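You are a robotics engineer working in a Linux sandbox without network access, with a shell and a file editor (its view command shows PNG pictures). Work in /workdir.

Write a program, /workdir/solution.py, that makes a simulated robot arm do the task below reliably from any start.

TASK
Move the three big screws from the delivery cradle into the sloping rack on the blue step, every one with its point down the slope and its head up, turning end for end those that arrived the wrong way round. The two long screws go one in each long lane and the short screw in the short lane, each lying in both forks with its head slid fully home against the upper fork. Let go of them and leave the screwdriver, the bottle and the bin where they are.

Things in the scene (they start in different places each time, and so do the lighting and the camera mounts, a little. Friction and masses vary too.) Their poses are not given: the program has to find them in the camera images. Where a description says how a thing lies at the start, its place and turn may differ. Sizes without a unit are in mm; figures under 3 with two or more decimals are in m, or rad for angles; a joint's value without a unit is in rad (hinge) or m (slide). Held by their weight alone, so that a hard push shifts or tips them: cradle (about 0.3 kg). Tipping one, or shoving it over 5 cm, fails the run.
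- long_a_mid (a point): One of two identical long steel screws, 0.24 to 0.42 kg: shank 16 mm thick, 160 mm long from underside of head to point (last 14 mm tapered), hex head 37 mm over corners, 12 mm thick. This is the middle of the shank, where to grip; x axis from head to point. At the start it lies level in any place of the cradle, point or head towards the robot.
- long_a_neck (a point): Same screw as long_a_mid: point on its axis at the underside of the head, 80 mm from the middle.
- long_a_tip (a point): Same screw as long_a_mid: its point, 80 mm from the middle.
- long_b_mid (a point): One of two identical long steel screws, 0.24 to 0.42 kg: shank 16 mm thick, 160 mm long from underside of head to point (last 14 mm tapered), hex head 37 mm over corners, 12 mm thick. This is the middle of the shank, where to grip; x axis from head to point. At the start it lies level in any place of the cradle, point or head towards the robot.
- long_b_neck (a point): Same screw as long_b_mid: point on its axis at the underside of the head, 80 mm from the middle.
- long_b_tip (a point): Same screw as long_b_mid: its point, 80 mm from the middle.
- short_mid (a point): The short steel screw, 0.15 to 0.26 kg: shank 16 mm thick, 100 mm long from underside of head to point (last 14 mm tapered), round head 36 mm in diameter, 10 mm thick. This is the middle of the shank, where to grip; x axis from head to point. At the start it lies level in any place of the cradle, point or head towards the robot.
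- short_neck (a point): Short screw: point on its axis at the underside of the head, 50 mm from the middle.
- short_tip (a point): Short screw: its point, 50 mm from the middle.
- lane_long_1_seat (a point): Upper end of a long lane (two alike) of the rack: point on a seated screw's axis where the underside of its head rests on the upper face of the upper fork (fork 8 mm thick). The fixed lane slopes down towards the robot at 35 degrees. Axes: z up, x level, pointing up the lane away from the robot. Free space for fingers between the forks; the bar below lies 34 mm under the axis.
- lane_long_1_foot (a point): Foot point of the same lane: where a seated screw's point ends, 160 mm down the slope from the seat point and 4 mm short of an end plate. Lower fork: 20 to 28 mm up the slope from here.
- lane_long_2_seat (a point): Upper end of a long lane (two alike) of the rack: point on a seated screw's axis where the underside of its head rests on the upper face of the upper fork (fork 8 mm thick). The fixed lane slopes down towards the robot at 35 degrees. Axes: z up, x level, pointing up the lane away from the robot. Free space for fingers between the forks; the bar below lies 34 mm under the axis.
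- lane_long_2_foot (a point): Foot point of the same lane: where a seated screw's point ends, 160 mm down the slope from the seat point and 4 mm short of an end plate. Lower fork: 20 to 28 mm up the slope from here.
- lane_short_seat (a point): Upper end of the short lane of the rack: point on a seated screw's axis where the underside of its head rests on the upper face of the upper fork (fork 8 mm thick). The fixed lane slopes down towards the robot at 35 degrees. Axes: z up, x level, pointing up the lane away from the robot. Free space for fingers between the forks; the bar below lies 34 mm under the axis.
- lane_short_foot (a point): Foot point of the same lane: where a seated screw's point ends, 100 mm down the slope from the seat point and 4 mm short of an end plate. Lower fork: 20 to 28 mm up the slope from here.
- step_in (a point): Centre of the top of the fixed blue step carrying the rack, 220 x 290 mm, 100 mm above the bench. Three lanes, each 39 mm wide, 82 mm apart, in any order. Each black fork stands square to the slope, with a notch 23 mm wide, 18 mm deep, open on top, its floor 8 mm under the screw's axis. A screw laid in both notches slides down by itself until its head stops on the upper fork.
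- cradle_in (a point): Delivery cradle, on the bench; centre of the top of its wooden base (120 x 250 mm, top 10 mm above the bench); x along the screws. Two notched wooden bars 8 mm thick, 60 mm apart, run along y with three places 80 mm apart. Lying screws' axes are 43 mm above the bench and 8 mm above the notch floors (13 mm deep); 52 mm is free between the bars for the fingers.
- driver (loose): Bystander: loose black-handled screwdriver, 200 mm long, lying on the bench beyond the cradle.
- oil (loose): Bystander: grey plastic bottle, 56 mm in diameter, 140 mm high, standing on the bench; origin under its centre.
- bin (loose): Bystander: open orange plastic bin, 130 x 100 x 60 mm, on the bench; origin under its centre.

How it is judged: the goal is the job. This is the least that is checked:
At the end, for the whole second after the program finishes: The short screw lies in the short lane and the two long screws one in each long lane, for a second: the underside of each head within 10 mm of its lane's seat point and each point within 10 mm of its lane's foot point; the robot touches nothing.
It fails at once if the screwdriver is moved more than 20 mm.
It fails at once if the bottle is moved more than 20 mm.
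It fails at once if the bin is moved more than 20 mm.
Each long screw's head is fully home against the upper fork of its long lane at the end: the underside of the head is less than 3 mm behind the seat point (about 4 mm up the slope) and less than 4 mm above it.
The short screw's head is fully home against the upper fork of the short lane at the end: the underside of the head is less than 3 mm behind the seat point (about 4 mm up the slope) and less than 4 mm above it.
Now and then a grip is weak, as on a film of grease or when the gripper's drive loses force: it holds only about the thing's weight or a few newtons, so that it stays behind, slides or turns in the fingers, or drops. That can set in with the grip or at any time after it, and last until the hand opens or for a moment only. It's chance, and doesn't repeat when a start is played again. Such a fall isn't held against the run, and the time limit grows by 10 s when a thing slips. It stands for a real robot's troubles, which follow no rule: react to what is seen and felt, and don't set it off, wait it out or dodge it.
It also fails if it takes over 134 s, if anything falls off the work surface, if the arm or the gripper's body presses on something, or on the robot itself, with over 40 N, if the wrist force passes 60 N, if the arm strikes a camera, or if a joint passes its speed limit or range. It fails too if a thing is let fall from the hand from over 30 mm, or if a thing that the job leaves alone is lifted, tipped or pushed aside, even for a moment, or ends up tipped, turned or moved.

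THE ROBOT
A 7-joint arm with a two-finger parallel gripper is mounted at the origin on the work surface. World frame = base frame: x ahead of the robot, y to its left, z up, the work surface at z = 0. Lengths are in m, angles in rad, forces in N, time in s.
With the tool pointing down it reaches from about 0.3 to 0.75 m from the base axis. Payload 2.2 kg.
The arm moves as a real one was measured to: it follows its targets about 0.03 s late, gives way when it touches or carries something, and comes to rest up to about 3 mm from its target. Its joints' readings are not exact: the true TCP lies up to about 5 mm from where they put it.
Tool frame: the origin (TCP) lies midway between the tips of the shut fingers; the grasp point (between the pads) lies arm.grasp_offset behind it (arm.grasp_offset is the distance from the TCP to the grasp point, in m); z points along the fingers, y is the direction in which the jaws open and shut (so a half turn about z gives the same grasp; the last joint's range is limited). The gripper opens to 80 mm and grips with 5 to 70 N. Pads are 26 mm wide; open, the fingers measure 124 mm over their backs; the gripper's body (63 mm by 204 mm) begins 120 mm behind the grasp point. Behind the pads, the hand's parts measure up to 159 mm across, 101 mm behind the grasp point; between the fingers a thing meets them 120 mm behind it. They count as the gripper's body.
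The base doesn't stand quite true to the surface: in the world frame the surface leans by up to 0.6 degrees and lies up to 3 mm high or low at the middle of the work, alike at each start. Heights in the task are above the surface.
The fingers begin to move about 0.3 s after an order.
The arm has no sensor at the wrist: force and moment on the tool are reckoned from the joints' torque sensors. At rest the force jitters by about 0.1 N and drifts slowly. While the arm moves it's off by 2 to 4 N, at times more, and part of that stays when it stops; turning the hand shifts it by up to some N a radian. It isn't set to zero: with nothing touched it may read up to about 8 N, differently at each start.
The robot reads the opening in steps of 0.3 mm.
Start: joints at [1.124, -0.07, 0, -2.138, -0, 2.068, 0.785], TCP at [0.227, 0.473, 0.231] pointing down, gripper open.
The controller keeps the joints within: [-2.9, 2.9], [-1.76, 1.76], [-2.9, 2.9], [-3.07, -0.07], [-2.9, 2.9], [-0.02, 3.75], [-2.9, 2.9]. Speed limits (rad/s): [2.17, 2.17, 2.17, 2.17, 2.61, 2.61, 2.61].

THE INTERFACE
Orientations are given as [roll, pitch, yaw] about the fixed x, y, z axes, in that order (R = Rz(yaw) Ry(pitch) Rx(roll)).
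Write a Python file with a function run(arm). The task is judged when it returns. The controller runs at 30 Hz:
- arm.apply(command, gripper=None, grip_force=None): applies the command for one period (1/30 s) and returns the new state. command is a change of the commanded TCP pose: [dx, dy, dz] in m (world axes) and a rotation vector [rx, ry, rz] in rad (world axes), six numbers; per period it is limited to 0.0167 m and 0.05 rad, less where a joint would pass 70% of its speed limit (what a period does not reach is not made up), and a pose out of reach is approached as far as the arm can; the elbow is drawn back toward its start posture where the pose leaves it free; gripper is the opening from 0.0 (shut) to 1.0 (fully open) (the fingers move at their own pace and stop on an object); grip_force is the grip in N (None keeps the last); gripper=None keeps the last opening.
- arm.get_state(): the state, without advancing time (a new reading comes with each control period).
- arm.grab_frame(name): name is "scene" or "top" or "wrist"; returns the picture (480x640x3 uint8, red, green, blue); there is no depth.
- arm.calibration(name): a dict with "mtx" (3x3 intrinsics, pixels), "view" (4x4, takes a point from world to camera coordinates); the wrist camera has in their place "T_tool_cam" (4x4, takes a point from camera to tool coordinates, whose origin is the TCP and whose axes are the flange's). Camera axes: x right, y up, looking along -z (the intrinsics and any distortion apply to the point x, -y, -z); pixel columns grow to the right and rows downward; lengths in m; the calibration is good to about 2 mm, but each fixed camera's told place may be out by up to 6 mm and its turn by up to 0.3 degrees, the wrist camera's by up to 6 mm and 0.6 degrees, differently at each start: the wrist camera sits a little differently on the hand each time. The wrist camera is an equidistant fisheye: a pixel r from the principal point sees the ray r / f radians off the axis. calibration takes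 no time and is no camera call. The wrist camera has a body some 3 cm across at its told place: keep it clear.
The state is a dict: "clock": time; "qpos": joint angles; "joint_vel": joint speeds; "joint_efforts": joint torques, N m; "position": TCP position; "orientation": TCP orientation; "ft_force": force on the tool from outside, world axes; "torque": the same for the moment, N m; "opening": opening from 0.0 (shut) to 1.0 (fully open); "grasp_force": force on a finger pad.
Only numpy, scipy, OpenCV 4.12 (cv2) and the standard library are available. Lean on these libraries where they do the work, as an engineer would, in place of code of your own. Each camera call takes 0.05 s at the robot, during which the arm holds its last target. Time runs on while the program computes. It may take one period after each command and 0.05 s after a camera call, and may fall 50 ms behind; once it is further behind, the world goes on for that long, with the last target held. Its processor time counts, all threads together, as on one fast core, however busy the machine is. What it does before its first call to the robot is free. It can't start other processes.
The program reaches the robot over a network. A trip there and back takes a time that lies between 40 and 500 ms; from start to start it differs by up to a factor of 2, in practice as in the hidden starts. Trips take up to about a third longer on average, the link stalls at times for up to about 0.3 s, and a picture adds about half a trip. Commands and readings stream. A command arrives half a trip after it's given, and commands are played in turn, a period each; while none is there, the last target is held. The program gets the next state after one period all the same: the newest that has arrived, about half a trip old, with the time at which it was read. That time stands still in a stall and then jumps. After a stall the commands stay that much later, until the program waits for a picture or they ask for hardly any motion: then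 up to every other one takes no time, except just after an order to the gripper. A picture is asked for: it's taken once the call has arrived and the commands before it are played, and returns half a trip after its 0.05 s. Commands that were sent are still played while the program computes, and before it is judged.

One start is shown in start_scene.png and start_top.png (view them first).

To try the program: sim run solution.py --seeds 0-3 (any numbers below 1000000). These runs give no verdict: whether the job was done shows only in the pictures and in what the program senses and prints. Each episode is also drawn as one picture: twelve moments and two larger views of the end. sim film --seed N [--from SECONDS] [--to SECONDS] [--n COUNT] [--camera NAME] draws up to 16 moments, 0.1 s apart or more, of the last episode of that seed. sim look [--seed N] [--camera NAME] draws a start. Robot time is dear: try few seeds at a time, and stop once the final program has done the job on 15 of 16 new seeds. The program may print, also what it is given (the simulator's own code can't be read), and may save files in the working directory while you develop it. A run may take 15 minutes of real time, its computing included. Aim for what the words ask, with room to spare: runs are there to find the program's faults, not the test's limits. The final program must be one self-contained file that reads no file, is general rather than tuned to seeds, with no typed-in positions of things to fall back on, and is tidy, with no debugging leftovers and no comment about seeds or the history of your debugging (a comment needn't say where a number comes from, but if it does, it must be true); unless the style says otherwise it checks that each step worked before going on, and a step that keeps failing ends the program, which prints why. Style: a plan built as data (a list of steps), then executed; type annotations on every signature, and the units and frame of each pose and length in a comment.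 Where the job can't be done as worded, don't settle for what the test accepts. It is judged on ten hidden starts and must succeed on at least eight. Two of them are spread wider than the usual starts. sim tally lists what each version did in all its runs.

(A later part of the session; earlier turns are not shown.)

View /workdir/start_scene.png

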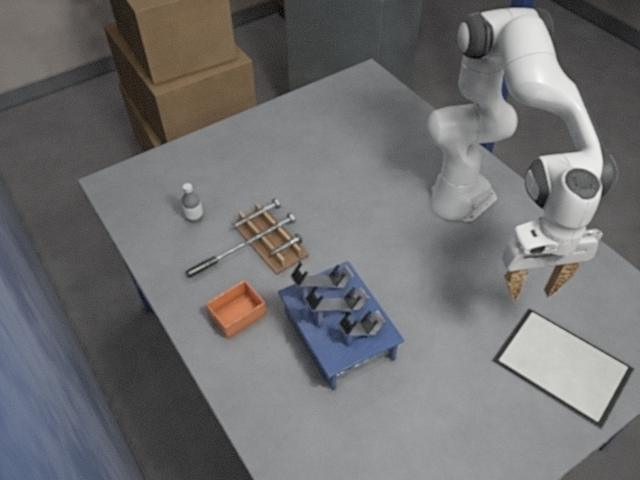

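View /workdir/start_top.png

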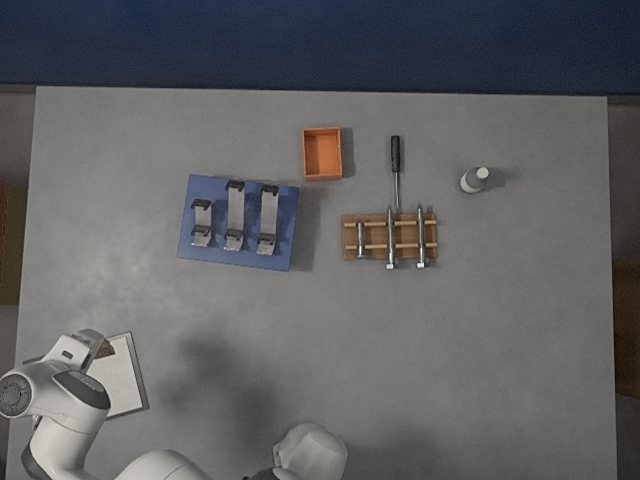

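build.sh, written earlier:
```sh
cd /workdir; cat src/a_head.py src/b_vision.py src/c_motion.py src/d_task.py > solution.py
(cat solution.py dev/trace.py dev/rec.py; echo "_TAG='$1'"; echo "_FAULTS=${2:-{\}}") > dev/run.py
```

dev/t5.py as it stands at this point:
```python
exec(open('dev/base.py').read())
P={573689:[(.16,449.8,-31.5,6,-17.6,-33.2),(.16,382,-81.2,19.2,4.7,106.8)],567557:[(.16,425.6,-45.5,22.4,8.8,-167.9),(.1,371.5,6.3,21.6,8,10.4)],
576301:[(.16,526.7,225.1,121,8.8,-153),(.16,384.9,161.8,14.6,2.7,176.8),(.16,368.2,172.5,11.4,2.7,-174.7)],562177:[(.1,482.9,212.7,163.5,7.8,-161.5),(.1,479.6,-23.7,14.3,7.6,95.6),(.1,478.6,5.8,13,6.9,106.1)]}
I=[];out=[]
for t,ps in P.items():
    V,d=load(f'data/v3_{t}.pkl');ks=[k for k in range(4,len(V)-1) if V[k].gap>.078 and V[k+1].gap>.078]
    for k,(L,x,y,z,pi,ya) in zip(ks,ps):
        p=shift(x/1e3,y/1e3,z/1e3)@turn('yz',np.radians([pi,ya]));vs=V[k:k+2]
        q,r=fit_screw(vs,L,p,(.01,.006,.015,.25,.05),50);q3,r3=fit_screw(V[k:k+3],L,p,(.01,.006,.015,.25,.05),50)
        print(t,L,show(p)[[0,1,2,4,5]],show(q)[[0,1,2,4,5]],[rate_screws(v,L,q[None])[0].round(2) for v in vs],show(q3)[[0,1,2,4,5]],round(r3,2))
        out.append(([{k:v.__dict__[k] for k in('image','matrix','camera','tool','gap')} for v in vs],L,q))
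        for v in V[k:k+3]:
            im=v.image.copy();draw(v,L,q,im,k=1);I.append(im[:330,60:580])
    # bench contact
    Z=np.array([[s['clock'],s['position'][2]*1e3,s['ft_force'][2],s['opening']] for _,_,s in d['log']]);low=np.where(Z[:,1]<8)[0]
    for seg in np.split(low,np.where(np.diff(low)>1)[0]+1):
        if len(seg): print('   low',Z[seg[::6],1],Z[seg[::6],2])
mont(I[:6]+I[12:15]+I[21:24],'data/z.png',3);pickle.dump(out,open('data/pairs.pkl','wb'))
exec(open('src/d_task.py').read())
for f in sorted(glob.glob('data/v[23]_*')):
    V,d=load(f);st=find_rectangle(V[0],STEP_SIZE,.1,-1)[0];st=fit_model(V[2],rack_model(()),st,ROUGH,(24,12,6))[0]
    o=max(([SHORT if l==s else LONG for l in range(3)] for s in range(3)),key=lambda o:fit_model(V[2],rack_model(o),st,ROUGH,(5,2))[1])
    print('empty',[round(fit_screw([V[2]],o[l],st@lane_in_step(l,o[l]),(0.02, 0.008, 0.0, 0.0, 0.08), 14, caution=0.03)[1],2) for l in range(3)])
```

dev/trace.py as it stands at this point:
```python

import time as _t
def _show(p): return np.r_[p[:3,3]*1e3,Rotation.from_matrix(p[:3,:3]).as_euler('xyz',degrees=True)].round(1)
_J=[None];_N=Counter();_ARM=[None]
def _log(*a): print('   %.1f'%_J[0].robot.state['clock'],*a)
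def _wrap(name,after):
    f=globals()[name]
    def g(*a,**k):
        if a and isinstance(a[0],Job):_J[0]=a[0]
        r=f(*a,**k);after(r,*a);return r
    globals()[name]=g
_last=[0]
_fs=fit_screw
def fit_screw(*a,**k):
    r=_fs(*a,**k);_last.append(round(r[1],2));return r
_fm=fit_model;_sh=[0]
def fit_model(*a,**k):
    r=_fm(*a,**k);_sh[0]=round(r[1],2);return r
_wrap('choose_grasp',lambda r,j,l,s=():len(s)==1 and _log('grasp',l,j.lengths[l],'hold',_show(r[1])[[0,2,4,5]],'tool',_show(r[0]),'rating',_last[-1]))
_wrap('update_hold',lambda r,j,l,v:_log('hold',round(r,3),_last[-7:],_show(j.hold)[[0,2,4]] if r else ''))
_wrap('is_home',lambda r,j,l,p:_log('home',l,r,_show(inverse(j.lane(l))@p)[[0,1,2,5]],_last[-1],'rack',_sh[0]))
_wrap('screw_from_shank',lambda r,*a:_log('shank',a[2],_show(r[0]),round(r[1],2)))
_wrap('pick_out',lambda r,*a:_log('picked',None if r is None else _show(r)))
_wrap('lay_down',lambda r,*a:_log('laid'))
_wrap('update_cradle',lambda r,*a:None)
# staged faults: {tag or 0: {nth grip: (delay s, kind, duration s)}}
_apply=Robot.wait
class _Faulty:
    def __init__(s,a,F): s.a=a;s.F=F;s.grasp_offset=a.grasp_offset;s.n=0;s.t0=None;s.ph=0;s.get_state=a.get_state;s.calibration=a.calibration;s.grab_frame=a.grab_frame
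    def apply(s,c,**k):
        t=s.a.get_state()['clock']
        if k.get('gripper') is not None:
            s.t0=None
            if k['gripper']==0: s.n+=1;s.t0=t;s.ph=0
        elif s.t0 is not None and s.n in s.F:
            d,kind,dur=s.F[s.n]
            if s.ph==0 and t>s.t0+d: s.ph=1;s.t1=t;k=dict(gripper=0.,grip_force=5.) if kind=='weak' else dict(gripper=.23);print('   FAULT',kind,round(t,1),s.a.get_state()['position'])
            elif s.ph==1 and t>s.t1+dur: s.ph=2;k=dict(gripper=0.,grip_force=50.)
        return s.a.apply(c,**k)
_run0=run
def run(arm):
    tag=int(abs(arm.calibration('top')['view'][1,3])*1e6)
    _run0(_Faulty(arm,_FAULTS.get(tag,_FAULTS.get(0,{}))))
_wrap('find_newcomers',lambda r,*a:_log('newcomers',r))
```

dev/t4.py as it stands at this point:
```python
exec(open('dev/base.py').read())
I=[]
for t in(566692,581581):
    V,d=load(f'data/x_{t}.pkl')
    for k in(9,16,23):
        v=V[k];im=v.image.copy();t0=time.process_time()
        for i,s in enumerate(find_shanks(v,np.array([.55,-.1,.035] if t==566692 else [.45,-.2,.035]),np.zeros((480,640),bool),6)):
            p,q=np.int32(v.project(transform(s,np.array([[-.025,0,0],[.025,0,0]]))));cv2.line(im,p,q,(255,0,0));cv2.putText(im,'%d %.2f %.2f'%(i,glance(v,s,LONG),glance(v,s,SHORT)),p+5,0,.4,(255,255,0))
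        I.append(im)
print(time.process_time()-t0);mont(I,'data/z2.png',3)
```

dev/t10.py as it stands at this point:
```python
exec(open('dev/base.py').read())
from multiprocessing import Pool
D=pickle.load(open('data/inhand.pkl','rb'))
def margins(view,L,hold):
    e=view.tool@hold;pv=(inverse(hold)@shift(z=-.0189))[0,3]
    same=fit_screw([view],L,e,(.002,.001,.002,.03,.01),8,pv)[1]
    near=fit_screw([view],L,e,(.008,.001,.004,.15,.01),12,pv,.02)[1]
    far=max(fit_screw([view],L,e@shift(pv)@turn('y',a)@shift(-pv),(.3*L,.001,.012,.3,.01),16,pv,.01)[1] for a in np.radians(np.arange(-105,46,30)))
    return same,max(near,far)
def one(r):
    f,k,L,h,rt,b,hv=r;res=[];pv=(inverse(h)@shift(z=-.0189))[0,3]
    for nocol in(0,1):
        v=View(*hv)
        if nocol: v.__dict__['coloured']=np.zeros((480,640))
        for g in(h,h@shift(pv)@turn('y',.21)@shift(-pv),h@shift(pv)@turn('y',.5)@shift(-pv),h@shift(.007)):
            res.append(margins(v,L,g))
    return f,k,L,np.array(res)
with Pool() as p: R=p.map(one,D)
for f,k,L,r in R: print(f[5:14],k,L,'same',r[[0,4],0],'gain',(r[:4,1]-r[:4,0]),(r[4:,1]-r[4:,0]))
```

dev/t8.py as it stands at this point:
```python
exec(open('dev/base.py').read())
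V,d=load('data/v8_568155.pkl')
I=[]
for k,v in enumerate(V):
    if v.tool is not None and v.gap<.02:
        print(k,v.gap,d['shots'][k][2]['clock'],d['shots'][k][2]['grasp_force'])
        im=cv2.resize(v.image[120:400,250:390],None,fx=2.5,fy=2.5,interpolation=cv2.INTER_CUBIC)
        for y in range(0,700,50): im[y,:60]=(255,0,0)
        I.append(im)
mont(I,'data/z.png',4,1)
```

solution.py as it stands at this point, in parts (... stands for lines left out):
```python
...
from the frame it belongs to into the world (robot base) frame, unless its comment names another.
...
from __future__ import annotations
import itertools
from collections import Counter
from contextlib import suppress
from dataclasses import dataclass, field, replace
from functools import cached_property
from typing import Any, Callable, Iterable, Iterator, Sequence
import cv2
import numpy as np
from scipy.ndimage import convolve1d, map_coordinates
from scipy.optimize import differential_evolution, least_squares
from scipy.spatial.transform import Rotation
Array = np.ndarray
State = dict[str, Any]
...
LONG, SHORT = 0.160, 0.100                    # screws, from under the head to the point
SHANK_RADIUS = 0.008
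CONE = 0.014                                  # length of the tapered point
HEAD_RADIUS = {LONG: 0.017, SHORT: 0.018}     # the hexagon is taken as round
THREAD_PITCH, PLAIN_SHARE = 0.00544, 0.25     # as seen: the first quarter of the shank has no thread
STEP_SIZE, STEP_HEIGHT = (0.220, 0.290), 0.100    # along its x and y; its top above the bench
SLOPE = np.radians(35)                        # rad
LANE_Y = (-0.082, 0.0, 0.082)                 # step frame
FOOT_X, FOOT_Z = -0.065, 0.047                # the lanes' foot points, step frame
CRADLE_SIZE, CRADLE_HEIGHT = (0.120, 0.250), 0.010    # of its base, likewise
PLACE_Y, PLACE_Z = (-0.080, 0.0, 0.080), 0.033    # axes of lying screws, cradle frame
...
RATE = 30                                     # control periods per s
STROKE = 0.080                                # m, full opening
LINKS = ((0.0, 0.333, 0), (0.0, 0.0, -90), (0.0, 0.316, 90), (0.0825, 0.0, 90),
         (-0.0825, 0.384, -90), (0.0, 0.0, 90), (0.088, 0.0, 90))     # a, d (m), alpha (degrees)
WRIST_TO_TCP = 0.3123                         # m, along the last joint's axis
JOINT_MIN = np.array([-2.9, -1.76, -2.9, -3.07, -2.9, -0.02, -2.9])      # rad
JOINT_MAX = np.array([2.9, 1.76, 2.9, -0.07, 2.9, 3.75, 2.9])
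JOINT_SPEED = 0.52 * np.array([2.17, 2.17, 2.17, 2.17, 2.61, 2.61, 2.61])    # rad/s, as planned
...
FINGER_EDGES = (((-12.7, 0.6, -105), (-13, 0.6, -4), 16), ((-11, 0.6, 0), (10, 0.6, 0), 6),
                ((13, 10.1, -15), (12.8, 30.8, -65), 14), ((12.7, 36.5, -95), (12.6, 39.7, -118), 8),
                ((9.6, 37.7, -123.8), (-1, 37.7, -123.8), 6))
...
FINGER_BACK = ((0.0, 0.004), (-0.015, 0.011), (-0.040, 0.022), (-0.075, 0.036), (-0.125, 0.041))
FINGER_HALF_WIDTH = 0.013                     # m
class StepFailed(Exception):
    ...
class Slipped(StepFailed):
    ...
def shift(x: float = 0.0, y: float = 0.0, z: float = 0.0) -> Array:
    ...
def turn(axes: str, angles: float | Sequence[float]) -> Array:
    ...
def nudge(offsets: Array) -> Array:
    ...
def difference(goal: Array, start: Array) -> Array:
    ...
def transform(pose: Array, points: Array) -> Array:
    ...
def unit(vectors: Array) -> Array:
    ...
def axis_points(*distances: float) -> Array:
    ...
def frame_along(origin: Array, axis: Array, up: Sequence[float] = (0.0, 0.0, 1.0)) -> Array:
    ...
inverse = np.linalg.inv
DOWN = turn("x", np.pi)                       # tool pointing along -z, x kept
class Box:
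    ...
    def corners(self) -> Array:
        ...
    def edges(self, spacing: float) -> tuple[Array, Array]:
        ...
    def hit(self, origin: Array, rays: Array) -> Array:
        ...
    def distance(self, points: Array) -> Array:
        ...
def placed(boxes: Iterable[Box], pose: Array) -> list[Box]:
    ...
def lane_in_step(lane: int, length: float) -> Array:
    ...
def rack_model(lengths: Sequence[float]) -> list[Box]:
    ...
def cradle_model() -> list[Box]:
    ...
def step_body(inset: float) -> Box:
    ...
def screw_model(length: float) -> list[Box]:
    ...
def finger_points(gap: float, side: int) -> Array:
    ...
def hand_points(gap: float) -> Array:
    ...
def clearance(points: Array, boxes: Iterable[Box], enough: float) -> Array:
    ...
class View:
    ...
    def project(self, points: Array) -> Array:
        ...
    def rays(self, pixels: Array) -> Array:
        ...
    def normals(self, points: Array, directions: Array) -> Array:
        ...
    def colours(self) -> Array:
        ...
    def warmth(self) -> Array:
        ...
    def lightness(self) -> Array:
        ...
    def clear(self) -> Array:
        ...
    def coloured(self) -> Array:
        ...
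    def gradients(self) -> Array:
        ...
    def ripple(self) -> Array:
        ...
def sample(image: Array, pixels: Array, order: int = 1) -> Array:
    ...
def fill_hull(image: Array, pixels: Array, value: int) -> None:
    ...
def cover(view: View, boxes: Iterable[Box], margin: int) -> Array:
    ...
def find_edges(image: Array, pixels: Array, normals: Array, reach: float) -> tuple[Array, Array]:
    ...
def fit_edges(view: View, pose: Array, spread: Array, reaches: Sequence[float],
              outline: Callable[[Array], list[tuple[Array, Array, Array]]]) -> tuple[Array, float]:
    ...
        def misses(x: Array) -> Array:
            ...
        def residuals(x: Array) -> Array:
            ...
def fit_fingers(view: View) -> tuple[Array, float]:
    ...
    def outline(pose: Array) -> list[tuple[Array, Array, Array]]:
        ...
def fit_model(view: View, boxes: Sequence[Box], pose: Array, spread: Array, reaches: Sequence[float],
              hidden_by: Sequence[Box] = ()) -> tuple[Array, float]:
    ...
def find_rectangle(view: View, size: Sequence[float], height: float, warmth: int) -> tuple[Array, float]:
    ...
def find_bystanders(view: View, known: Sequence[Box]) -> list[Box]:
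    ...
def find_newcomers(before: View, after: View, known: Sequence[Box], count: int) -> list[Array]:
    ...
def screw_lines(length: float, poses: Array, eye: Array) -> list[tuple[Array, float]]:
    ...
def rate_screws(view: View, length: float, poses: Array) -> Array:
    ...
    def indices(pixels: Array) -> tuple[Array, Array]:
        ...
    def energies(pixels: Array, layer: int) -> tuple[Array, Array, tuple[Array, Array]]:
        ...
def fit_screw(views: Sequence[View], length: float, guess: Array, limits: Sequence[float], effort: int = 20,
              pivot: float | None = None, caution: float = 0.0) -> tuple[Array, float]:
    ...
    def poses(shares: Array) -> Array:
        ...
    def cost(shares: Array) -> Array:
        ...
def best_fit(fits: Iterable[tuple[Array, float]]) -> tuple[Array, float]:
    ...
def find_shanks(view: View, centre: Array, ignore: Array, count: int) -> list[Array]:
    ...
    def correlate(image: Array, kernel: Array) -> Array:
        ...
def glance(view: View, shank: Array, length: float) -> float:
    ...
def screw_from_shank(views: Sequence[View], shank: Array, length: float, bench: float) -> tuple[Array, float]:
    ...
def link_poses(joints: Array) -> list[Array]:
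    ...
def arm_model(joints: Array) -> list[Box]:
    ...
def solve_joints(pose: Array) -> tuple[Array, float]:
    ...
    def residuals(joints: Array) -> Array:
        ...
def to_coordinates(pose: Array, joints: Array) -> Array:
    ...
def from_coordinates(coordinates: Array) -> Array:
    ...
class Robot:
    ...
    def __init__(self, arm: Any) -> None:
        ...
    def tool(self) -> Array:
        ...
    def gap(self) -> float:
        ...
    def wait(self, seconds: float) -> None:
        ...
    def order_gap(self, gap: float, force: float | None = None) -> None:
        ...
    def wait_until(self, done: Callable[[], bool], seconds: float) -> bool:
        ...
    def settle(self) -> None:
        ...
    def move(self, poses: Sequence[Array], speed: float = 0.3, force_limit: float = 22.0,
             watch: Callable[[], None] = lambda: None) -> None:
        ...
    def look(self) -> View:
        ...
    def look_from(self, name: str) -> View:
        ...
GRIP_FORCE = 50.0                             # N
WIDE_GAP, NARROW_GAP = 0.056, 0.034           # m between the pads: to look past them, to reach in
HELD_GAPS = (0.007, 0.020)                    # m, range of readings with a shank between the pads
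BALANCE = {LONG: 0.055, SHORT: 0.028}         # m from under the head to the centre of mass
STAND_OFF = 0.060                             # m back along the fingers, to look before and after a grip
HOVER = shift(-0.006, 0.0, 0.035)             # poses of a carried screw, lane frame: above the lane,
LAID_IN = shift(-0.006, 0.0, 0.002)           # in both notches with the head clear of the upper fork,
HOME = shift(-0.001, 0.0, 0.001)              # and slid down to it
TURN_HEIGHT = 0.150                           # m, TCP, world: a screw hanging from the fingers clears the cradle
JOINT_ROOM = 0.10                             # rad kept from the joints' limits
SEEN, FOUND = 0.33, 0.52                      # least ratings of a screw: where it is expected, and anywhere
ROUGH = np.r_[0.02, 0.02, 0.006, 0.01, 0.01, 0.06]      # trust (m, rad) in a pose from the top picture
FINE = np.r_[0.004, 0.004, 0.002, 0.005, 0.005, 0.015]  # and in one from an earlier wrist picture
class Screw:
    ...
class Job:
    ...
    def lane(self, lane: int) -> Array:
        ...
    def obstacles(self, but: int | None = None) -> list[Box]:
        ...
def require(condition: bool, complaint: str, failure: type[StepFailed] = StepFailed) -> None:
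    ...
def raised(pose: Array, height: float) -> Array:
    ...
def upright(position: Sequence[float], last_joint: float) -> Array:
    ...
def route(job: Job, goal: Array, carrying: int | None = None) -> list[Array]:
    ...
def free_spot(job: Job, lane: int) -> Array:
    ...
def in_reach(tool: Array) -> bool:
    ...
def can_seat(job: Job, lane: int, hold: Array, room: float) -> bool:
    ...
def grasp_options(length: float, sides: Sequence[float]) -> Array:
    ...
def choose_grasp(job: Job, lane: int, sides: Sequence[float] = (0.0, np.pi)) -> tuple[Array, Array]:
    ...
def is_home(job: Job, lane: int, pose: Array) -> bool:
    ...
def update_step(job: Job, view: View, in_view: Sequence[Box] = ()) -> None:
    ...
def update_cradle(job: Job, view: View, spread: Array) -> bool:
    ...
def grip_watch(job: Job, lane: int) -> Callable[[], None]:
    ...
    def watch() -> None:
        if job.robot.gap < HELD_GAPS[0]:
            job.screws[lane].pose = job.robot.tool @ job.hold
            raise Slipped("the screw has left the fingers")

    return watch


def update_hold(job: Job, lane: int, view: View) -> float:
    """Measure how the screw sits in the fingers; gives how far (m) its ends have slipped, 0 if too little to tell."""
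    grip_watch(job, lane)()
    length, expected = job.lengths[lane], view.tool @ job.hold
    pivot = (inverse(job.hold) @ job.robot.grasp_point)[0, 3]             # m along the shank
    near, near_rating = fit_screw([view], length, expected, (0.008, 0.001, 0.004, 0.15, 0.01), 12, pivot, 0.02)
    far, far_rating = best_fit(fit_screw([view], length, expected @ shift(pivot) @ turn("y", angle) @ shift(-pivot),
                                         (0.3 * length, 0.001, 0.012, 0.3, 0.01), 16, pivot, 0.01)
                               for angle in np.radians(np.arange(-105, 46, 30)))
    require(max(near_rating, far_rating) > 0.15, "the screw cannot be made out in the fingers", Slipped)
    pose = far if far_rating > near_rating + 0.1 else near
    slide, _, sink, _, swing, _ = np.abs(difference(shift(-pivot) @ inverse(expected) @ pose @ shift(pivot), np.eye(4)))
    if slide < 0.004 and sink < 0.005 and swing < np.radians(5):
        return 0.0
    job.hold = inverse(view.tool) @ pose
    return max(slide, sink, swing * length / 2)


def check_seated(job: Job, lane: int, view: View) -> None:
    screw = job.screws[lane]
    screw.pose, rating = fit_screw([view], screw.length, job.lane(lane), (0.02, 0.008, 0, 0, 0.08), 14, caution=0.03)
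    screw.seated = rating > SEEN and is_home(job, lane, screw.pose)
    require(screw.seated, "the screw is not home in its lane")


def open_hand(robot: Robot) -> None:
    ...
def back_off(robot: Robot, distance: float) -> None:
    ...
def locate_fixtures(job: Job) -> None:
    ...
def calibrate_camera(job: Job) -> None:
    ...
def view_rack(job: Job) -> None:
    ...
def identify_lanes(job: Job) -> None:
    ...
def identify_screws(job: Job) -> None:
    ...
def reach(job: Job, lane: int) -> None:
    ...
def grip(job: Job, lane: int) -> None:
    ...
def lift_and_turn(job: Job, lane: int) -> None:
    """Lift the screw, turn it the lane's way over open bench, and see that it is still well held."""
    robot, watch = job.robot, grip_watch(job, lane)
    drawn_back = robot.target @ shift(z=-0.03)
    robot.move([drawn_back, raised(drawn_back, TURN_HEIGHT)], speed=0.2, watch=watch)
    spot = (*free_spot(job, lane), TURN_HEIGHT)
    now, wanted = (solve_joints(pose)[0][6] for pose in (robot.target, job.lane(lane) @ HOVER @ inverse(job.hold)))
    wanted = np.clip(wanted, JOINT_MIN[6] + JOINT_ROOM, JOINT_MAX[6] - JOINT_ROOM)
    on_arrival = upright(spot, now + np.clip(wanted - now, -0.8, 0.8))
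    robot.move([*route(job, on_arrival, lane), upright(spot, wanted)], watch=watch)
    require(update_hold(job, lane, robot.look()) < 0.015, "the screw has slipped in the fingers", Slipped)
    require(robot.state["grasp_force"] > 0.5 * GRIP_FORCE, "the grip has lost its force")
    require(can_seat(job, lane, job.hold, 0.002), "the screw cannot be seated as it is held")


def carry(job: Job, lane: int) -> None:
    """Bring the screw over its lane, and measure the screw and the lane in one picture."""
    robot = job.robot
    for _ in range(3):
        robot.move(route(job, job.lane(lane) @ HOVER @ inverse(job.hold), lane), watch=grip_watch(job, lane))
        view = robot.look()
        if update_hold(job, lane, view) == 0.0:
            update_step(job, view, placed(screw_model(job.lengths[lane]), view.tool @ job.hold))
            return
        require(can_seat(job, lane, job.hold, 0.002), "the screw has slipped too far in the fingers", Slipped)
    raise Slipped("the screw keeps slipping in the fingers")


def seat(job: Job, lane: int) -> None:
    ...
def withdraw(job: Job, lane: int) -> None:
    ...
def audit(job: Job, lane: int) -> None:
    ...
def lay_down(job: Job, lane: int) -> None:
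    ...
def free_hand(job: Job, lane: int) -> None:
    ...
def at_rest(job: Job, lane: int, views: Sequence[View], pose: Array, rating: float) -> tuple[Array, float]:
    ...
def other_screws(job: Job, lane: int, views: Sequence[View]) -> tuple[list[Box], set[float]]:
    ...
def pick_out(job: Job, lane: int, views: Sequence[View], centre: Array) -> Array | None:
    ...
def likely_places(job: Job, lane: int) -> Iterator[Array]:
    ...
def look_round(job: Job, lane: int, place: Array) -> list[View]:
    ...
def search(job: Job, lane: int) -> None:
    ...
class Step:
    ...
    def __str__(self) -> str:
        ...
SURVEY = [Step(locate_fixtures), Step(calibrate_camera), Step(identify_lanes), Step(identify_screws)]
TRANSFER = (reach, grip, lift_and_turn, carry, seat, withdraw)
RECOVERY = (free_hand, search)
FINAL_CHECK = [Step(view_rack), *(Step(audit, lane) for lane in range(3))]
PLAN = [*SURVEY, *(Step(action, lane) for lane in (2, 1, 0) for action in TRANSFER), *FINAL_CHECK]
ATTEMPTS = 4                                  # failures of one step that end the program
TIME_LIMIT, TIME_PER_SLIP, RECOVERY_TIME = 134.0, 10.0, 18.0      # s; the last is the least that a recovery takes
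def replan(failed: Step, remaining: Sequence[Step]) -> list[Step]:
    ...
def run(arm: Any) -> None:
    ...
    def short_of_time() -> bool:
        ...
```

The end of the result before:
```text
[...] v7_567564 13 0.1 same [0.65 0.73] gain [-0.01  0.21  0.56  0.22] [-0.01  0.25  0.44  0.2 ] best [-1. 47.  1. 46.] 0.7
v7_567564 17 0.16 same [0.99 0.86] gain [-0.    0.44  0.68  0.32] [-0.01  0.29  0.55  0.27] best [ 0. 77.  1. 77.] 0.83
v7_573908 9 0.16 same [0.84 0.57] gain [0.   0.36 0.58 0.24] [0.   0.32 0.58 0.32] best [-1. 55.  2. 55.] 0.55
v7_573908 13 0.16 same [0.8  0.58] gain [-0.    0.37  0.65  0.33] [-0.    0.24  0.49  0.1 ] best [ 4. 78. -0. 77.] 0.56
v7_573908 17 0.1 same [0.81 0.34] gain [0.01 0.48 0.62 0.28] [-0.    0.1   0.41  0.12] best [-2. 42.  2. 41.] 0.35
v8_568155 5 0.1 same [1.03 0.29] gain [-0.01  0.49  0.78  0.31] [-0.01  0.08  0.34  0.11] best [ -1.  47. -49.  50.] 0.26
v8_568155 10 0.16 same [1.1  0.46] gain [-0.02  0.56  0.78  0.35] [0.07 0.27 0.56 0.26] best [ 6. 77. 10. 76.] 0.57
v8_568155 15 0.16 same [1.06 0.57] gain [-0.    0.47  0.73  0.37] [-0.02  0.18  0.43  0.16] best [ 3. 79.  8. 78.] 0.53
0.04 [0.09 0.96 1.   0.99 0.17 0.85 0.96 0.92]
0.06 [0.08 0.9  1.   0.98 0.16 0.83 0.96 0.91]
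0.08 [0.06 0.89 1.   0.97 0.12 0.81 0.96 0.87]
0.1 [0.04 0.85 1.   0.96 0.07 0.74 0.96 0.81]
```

```bash
cd /workdir && python3 - <<'E'
p='src/d_task.py';s=open(p).read()
a=s.index('def update_hold');b=s.index('def check_seated')
s=s[:a]+'''def update_hold(job: Job, lane: int, view: View) -> tuple[float, float]:
    """Measure how the screw sits in the fingers: how far (m) its ends have slipped, and its rating.

    The slip is 0 unless the screw is clearly seen, and seen clearly better than where it was thought to be.
    """
    grip_watch(job, lane)()
    length, expected = job.lengths[lane], view.tool @ job.hold
    pivot = (inverse(job.hold) @ job.robot.grasp_point)[0, 3]             # m along the shank
    _, unmoved = fit_screw([view], length, expected, (0.004, 0.001, 0.005, 0.09, 0.01), 12, pivot)
    trials = [(0.0, (0.012, 0.001, 0.006, 0.3, 0.01)),
              *((angle, (0.3 * length, 0.001, 0.012, 0.3, 0.01)) for angle in np.radians(np.arange(-105, 46, 30)))]
    pose, rating = best_fit(fit_screw([view], length, expected @ shift(pivot) @ turn("y", angle) @ shift(-pivot),
                                      limits, 16, pivot, 0.01) for angle, limits in trials)
    if rating < max(SEEN, unmoved + 0.08):
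        return 0.0, unmoved
    slide, _, sink, _, swing, _ = np.abs(difference(shift(-pivot) @ inverse(expected) @ pose @ shift(pivot), np.eye(4)))
    job.hold = inverse(view.tool) @ pose
    return max(slide, sink, swing * length / 2), rating


'''+s[b:]
s=s.replace('''    require(update_hold(job, lane, robot.look()) < 0.015, "the screw has slipped in the fingers", Slipped)
''','''    slip, rating = update_hold(job, lane, robot.look())
    require(slip < 0.015 and rating > SEEN, "the screw has slipped in the fingers", Slipped)
''')
s=s.replace('''        if update_hold(job, lane, view) == 0.0:
''','''        slip, _ = update_hold(job, lane, view)
        if slip < 0.004:
''')
open(p,'w').write(s)
p='dev/trace.py';s=open(p).read()
s=s.replace("round(r,3),_last[-7:],_show(j.hold)[[0,2,4]] if r else ''","round(r[0],3),_last[-8:],_show(j.hold)[[0,2,4]] if r[0] else ''")
open(p,'w').write(s)
E
bash dev/build.sh v9; awk 'length>120' solution.py; python3 -m pyflakes solution.py 2>/dev/null
cat > dev/t12.py <<'E'
exec(open('dev/base.py').read()+open('src/d_task.py').read())
from multiprocessing import Pool
D=pickle.load(open('data/inhand.pkl','rb'))
class R: grasp_point=shift(z=-.0189);gap=.012
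def one(r):
    f,k,L,h,rt,b,hv=r;x=h[0,3];j=Job(R());j.lengths=[L];j.hold=h.copy()
    if abs(abs(x)-(.078 if L==LONG else .046))<.009: j.hold=shift(z=-.0189)@turn('z',np.pi*(x>0))@turn('x',np.pi)@shift(-(.078 if L==LONG else .046))
    t=time.process_time();a=update_hold(j,0,View(*b));t=time.process_time()-t;c=update_hold(j,0,View(*hv))
    return f[5:14],k,L,np.round([a[0]*1e3,a[1],c[0]*1e3,c[1],t],2)
with Pool() as p: Q=p.map(one,D)
for q in Q:
    if q[3][0] or q[3][2] or q[3][1]<.5:print(*q)
E
OMP_NUM_THREADS=1 python3 dev/t12.py
```

```text
v1_572370 9 0.16 [0.   0.73 5.75 0.98 0.38]
v1_572370 13 0.16 [0.   0.77 5.18 0.85 0.37]
v1_573689 9 0.16 [0.   0.85 5.22 0.65 0.39]
v1_575227 5 0.1 [0.   0.46 0.   0.36 0.31]
v1_576301 13 0.16 [5.69 1.12 0.   0.85 0.39]
v2_551986 5 0.1 [11.02  0.59  0.    0.31  0.34]
v2_575227 9 0.16 [0.   0.97 5.61 0.61 0.37]
v3_562177 5 0.16 [ 0.    0.82 10.59  0.66  0.38]
v4_547627 5 0.1 [8.9  0.73 0.   0.45 0.32]
v4_555191 13 0.16 [8.47 0.82 0.   0.64 0.35]
v4_569240 5 0.16 [6.96 1.07 0.   0.75 0.36]
v4_569240 13 0.16 [0.   0.62 8.01 0.69 0.49]
v5_578144 5 0.16 [ 0.    0.84 49.94  0.49  0.53]
```

```bash
cd /workdir && sim run solution.py --seeds 106,108-110 2>&1 | tail -40
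```

```text
seed 106: ran (77.67 s, 4.99 s of it while the program computed)
  peaks (forces smoothed over 0.04 s; joint_speed as a share of its limit): {'wrist_N': 7.93, 'joint_speed': 0.71}
  printed:
    75.9 s: all three screws were seen home in their lanes.
seed 108: ran (74.51 s, 5.19 s of it while the program computed)
  peaks (forces smoothed over 0.04 s; joint_speed as a share of its limit): {'wrist_N': 7.29, 'joint_speed': 0.64}
  printed:
    72.8 s: all three screws were seen home in their lanes.
seed 109: ran (75.53 s, 5.12 s of it while the program computed)
  peaks (forces smoothed over 0.04 s; joint_speed as a share of its limit): {'wrist_N': 7.07, 'joint_speed': 0.68}
  printed:
    73.8 s: all three screws were seen home in their lanes.
seed 110: ran (80.41 s, 5.09 s of it while the program computed)
  peaks (forces smoothed over 0.04 s; joint_speed as a share of its limit): {'wrist_N': 6.53, 'joint_speed': 0.71}
  printed:
    78.6 s: all three screws were seen home in their lanes.
seed 106 drawn, picture: /workdir/pics/film_59_106.png
seed 108 drawn, picture: /workdir/pics/film_59_108.png
seed 109 drawn, picture: /workdir/pics/film_59_109.png
seed 110 drawn, picture: /workdir/pics/film_59_110.png
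4 run
```

View /workdir/pics/film_59_110.png

```bash
cd /workdir && sim run solution.py --seeds 111-116 2>&1 | tail -50
```

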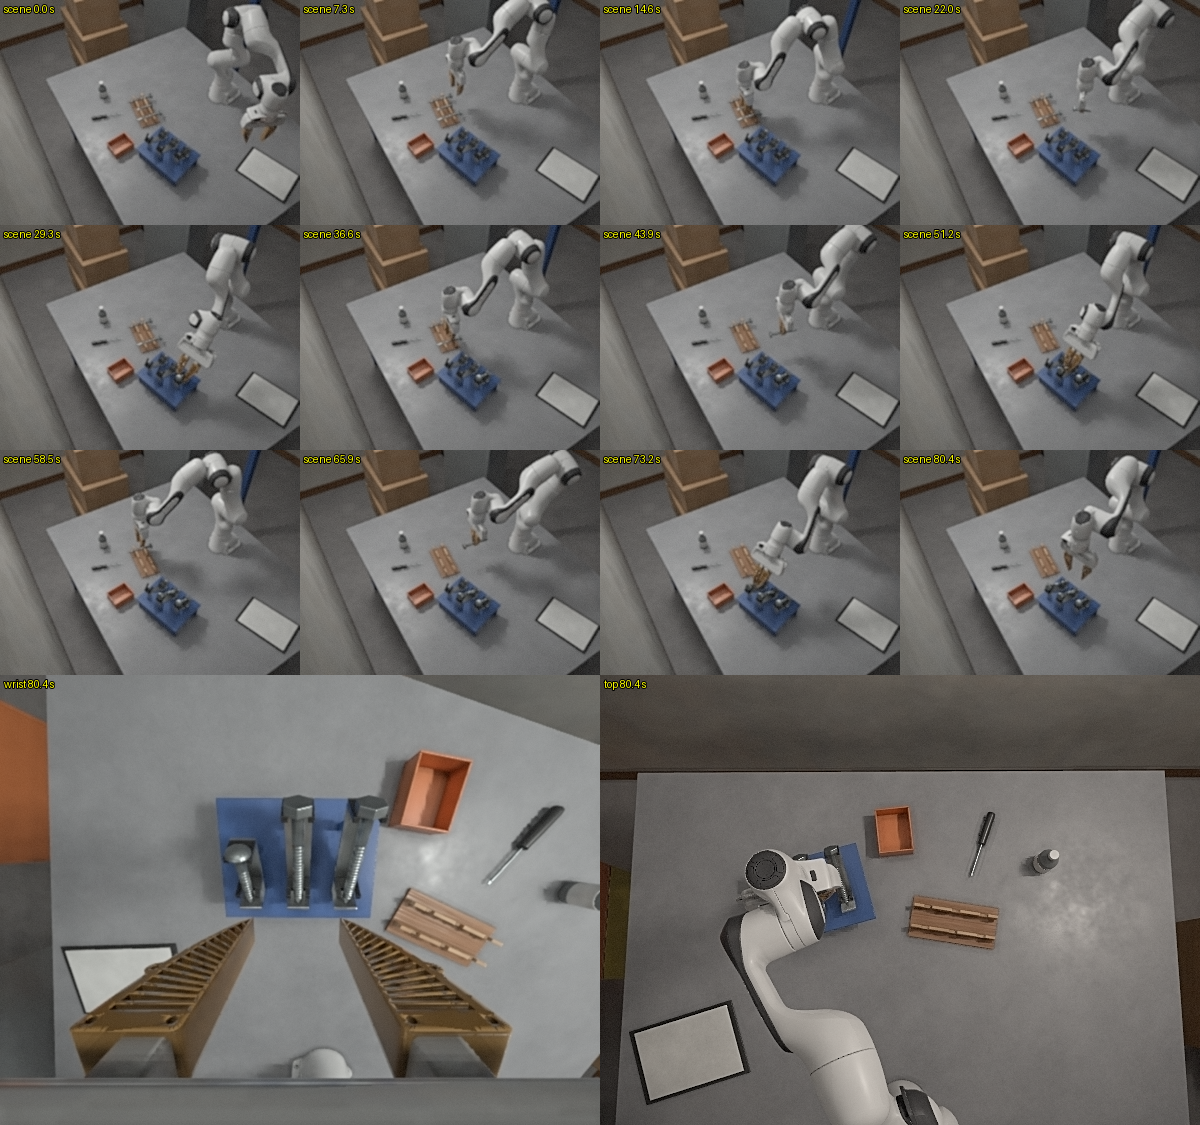

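```text
seed 111: ran (78.58 s, 5.21 s of it while the program computed)
  peaks (forces smoothed over 0.04 s; joint_speed as a share of its limit): {'wrist_N': 6.06, 'joint_speed': 0.7}
  printed:
    76.9 s: all three screws were seen home in their lanes.
seed 112: ran (78.38 s, 5.08 s of it while the program computed)
  peaks (forces smoothed over 0.04 s; joint_speed as a share of its limit): {'wrist_N': 9.13, 'joint_speed': 0.69}
  printed:
    76.7 s: all three screws were seen home in their lanes.
seed 113: ran (75.07 s, 5.24 s of it while the program computed)
  peaks (forces smoothed over 0.04 s; joint_speed as a share of its limit): {'wrist_N': 6.28, 'joint_speed': 0.71}
  printed:
    73.3 s: all three screws were seen home in their lanes.
seed 114: ran (78.77 s, 5.15 s of it while the program computed)
  peaks (forces smoothed over 0.04 s; joint_speed as a share of its limit): {'wrist_N': 6.17, 'joint_speed': 0.63}
  printed:
    77.0 s: all three screws were seen home in their lanes.
seed 115: ran (89.98 s, 6.32 s of it while the program computed)
  peaks (forces smoothed over 0.04 s; joint_speed as a share of its limit): {'wrist_N': 7.28, 'joint_speed': 0.68}
  printed:
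    15.2 s: lift_and_turn (lane 2) failed: the screw has left the fingers
    88.2 s: all three screws were seen home in their lanes.
seed 116: ran (77.01 s, 5.07 s of it while the program computed)
  peaks (forces smoothed over 0.04 s; joint_speed as a share of its limit): {'wrist_N': 6.8, 'joint_speed': 0.65}
  printed:
    75.2 s: all three screws were seen home in their lanes.
seed 111 drawn, picture: /workdir/pics/film_65_111.png
seed 112 drawn, picture: /workdir/pics/film_65_112.png
seed 113 drawn, picture: /workdir/pics/film_65_113.png
seed 114 drawn, picture: /workdir/pics/film_65_114.png
seed 115 drawn, picture: /workdir/pics/film_65_115.png
seed 116 drawn, picture: /workdir/pics/film_65_116.png
6 run
```

```bash
cd /workdir && sim run solution.py --seeds 117-123 2>&1 | tail -50; sim tally | tail -3; ls pics | tail -30
```

```text
seed 117: ran (70.94 s, 5.08 s of it while the program computed)
  peaks (forces smoothed over 0.04 s; joint_speed as a share of its limit): {'wrist_N': 6.2, 'joint_speed': 0.59}
  printed:
    69.2 s: all three screws were seen home in their lanes.
seed 118: ran (79.14 s, 4.98 s of it while the program computed)
  peaks (forces smoothed over 0.04 s; joint_speed as a share of its limit): {'wrist_N': 7.85, 'joint_speed': 0.73}
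  printed:
    77.5 s: all three screws were seen home in their lanes.
seed 119: ran (77.12 s, 5.18 s of it while the program computed)
  peaks (forces smoothed over 0.04 s; joint_speed as a share of its limit): {'wrist_N': 7.52, 'joint_speed': 0.67}
  printed:
    75.4 s: all three screws were seen home in their lanes.
seed 120: ran (95.61 s, 11.56 s of it while the program computed)
  peaks (forces smoothed over 0.04 s; joint_speed as a share of its limit): {'wrist_N': 7.11, 'joint_speed': 0.64}
  printed:
    36.2 s: lift_and_turn (lane 1) failed: the screw has slipped in the fingers
    93.9 s: all three screws were seen home in their lanes.
seed 121: ran (78.98 s, 4.94 s of it while the program computed)
  peaks (forces smoothed over 0.04 s; joint_speed as a share of its limit): {'wrist_N': 6.8, 'joint_speed': 0.64}
  printed:
    77.3 s: all three screws were seen home in their lanes.
seed 122: ran (73.93 s, 4.91 s of it while the program computed)
  peaks (forces smoothed over 0.04 s; joint_speed as a share of its limit): {'wrist_N': 6.94, 'joint_speed': 0.71}
  printed:
    72.3 s: all three screws were seen home in their lanes.
seed 123: ran (76.16 s, 4.98 s of it while the program computed)
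  peaks (forces smoothed over 0.04 s; joint_speed as a share of its limit): {'wrist_N': 6.33, 'joint_speed': 0.69}
  printed:
    74.5 s: all three screws were seen home in their lanes.
seed 117 drawn, picture: /workdir/pics/film_72_117.png
seed 118 drawn, picture: /workdir/pics/film_72_118.png
seed 119 drawn, picture: /workdir/pics/film_72_119.png
seed 120 drawn, picture: /workdir/pics/film_72_120.png
seed 121 drawn, picture: /workdir/pics/film_72_121.png
seed 122 drawn, picture: /workdir/pics/film_72_122.png
seed 123 drawn, picture: /workdir/pics/film_72_123.png
7 run
version 13, solution.py: 8 runs, on seeds 100-107; peak wrist force 9 N, highest fall 5 mm, largest shift of a thing to be left alone 0 mm
version 14, dev/run.py: 1 runs, on seeds 106; peak wrist force 8 N, highest fall 0 mm, largest shift of a thing to be left alone 0 mm
version 15, solution.py as it stands: 17 runs, on seeds 106,108-123; peak wrist force 9 N, highest fall 4 mm, largest shift of a thing to be left alone 0 mm
film_59_106.png
film_59_108.png
film_59_109.png
film_59_110.png
film_65_111.png
film_65_112.png
film_65_113.png
film_65_114.png
film_65_115.png
film_65_116.png
film_72_117.png
film_72_118.png
film_72_119.png
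film_72_120.png
film_72_121.png
film_72_122.png
film_72_123.png
look_1.png
look_2.png
look_3.png
look_4.png
look_5.png
look_6.png
look_7.png
look_8.png
look_9.png
part_0_10.png
part_1_13.png
part_2_106.png
part_3_106.png
```

```bash
cd /workdir && python3 - <<'E'
import cv2,glob,numpy as np
T=[]
for s in range(108,124):
    im=cv2.imread(glob.glob(f'pics/film_*_{s}.png')[0])[675:,:600][95:255,195:405]
    im=cv2.resize(im,None,fx=1.8,fy=1.8,interpolation=cv2.INTER_CUBIC);cv2.putText(im,str(s),(4,20),0,.7,(0,255,255),2);T.append(im)
cv2.imwrite('data/z.png',np.vstack([np.hstack(T[i:i+4]) for i in range(0,16,4)]))
E
sim film --seed 120 --from 30 --to 52 --n 16 --camera wrist; sim film --seed 115 --from 13 --to 17 --n 8 --camera wrist; wc -l solution.py; grep -n -i "seed\|debug\|TODO\|open(" solution.py; sed -n 1,25p solution.py
```

View /workdir/data/z.png

```text
picture: /workdir/pics/part_4_120.png
picture: /workdir/pics/part_5_115.png
1322 solution.py
"""Move three screws from the delivery cradle into the sloping rack, heads up and fully home.

Units are m, rad, N and s; pixels are (column, row). A pose is a 4x4 matrix that takes points
from the frame it belongs to into the world (robot base) frame, unless its comment names another.
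Frames:
  tool    origin at the TCP, z along the fingers, y along the jaws' travel, camera on the +x side
  camera  x right, y down, z along the view
  step    origin at the centre of the step's top, z up, x level and up the lanes
  cradle  origin at the centre of the top of its base, z up, x along the screws
  screw   origin under the head, x towards the point
  lane    the frame of a seated screw: origin at the seat, x down the slope, z out of the notches

The top camera finds the step and the cradle roughly. All else is measured by fitting models to
wrist pictures, after that camera has been calibrated on the fingers. The plan, at the end of the
file, is a list of steps; when one fails its check, steps that find the screw again are put in.
"""
from __future__ import annotations

import itertools
from collections import Counter
from contextlib import suppress
from dataclasses import dataclass, field, replace
from functools import cached_property
from typing import Any, Callable, Iterable, Iterator, Sequence
```

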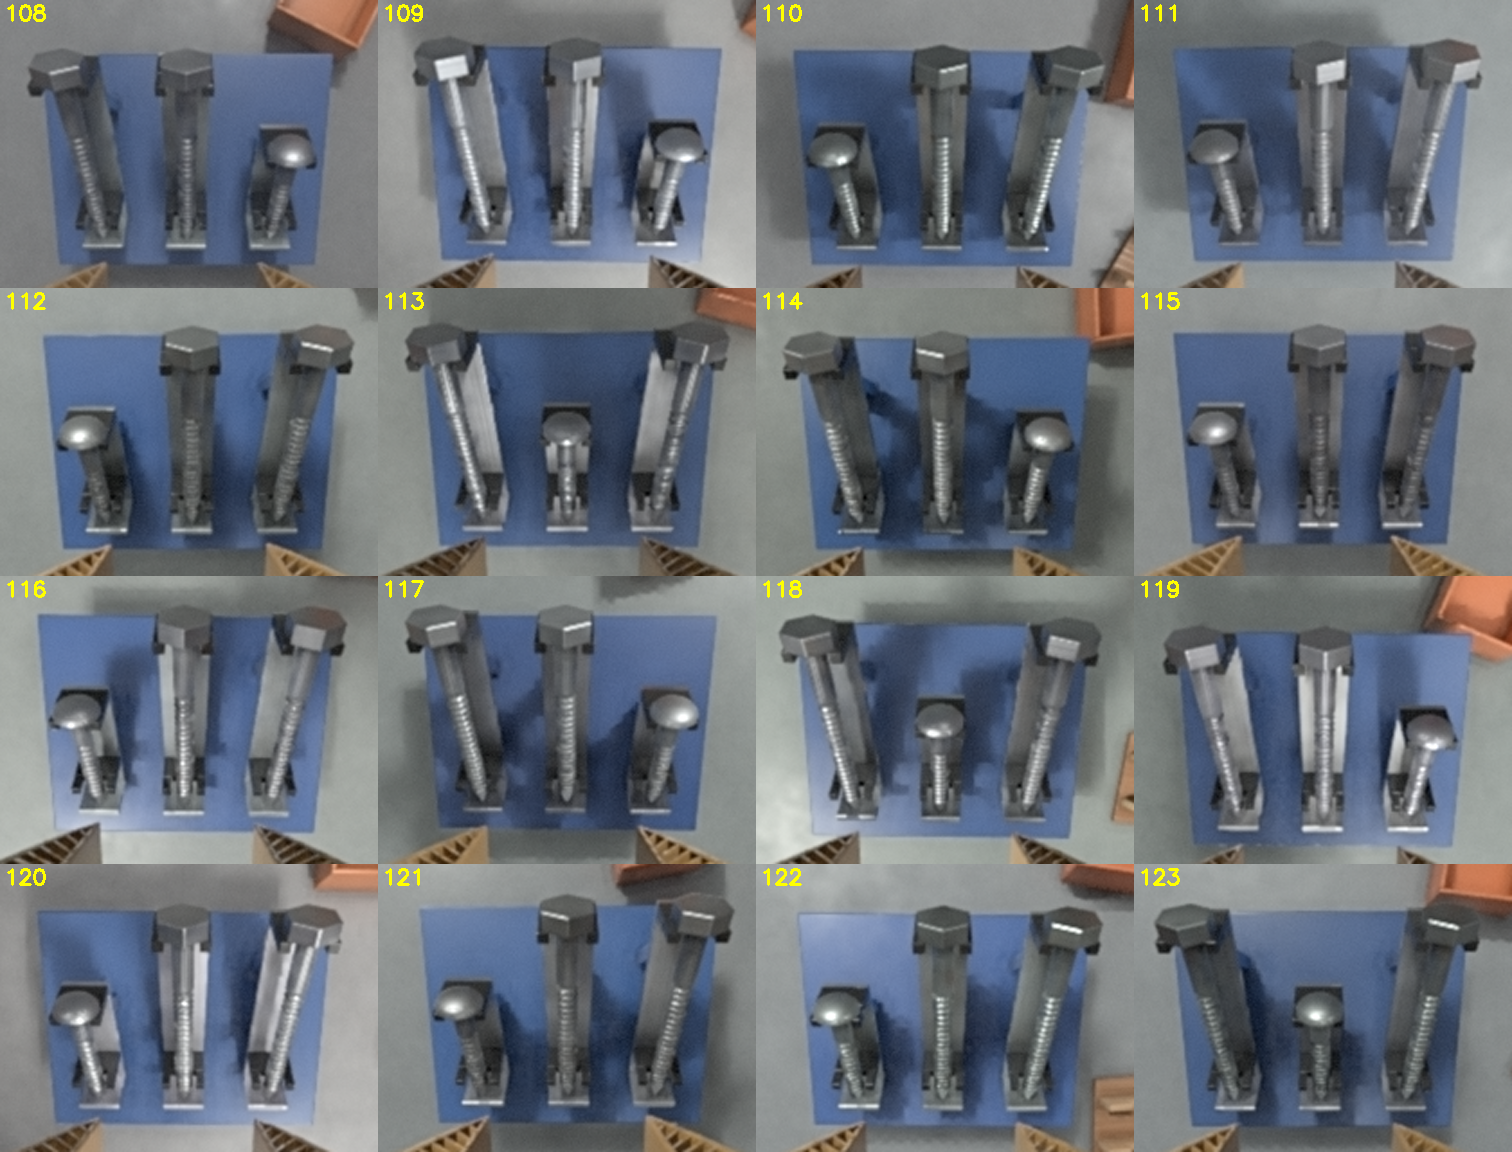

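View /workdir/pics/part_4_120.png

View /workdir/pics/part_5_115.png

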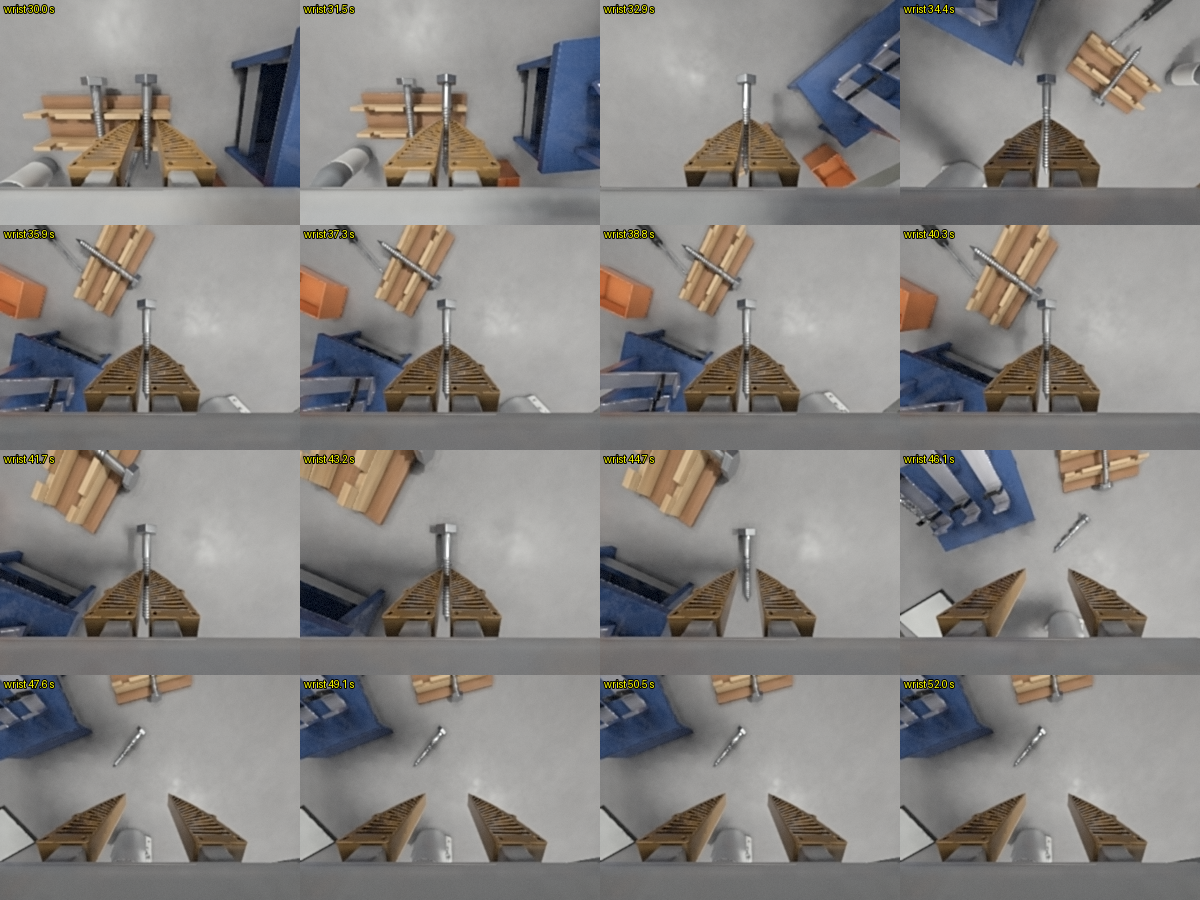

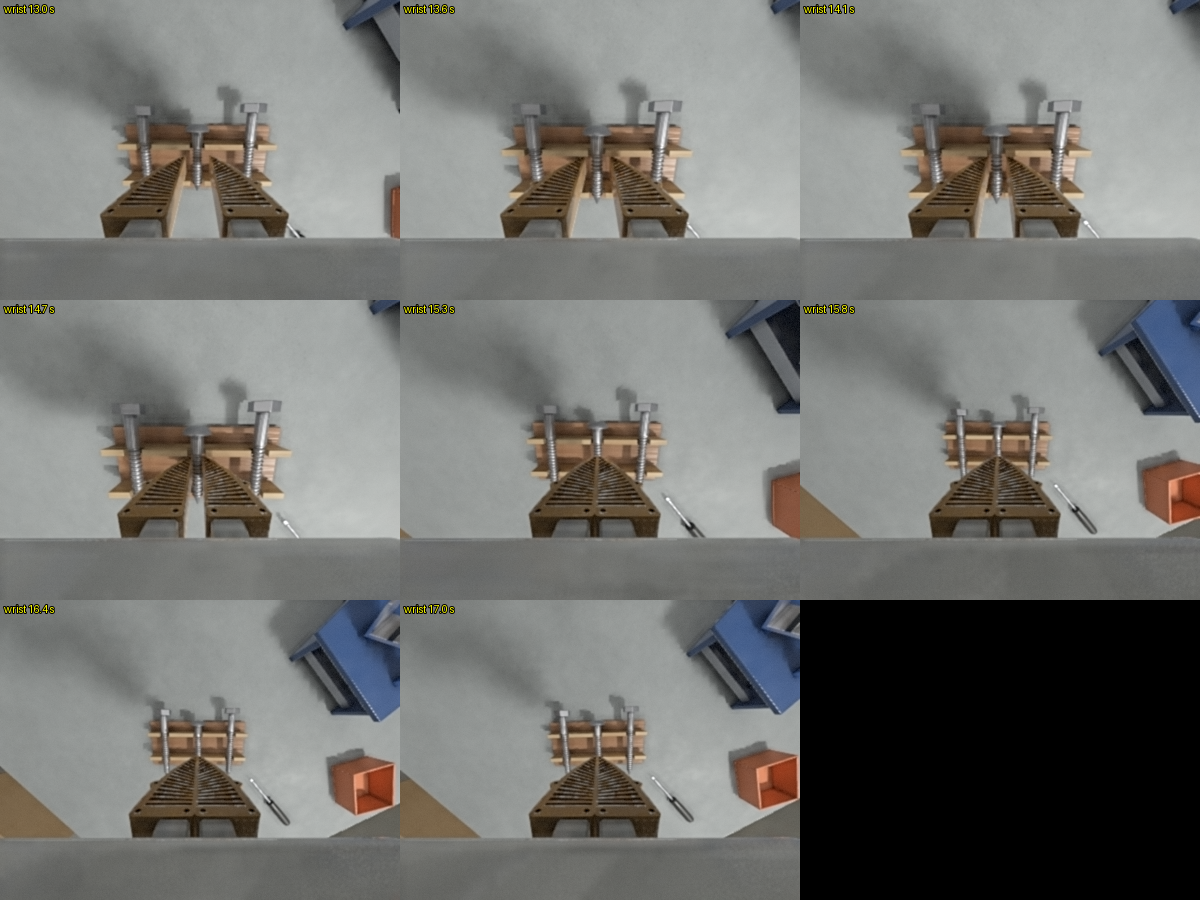

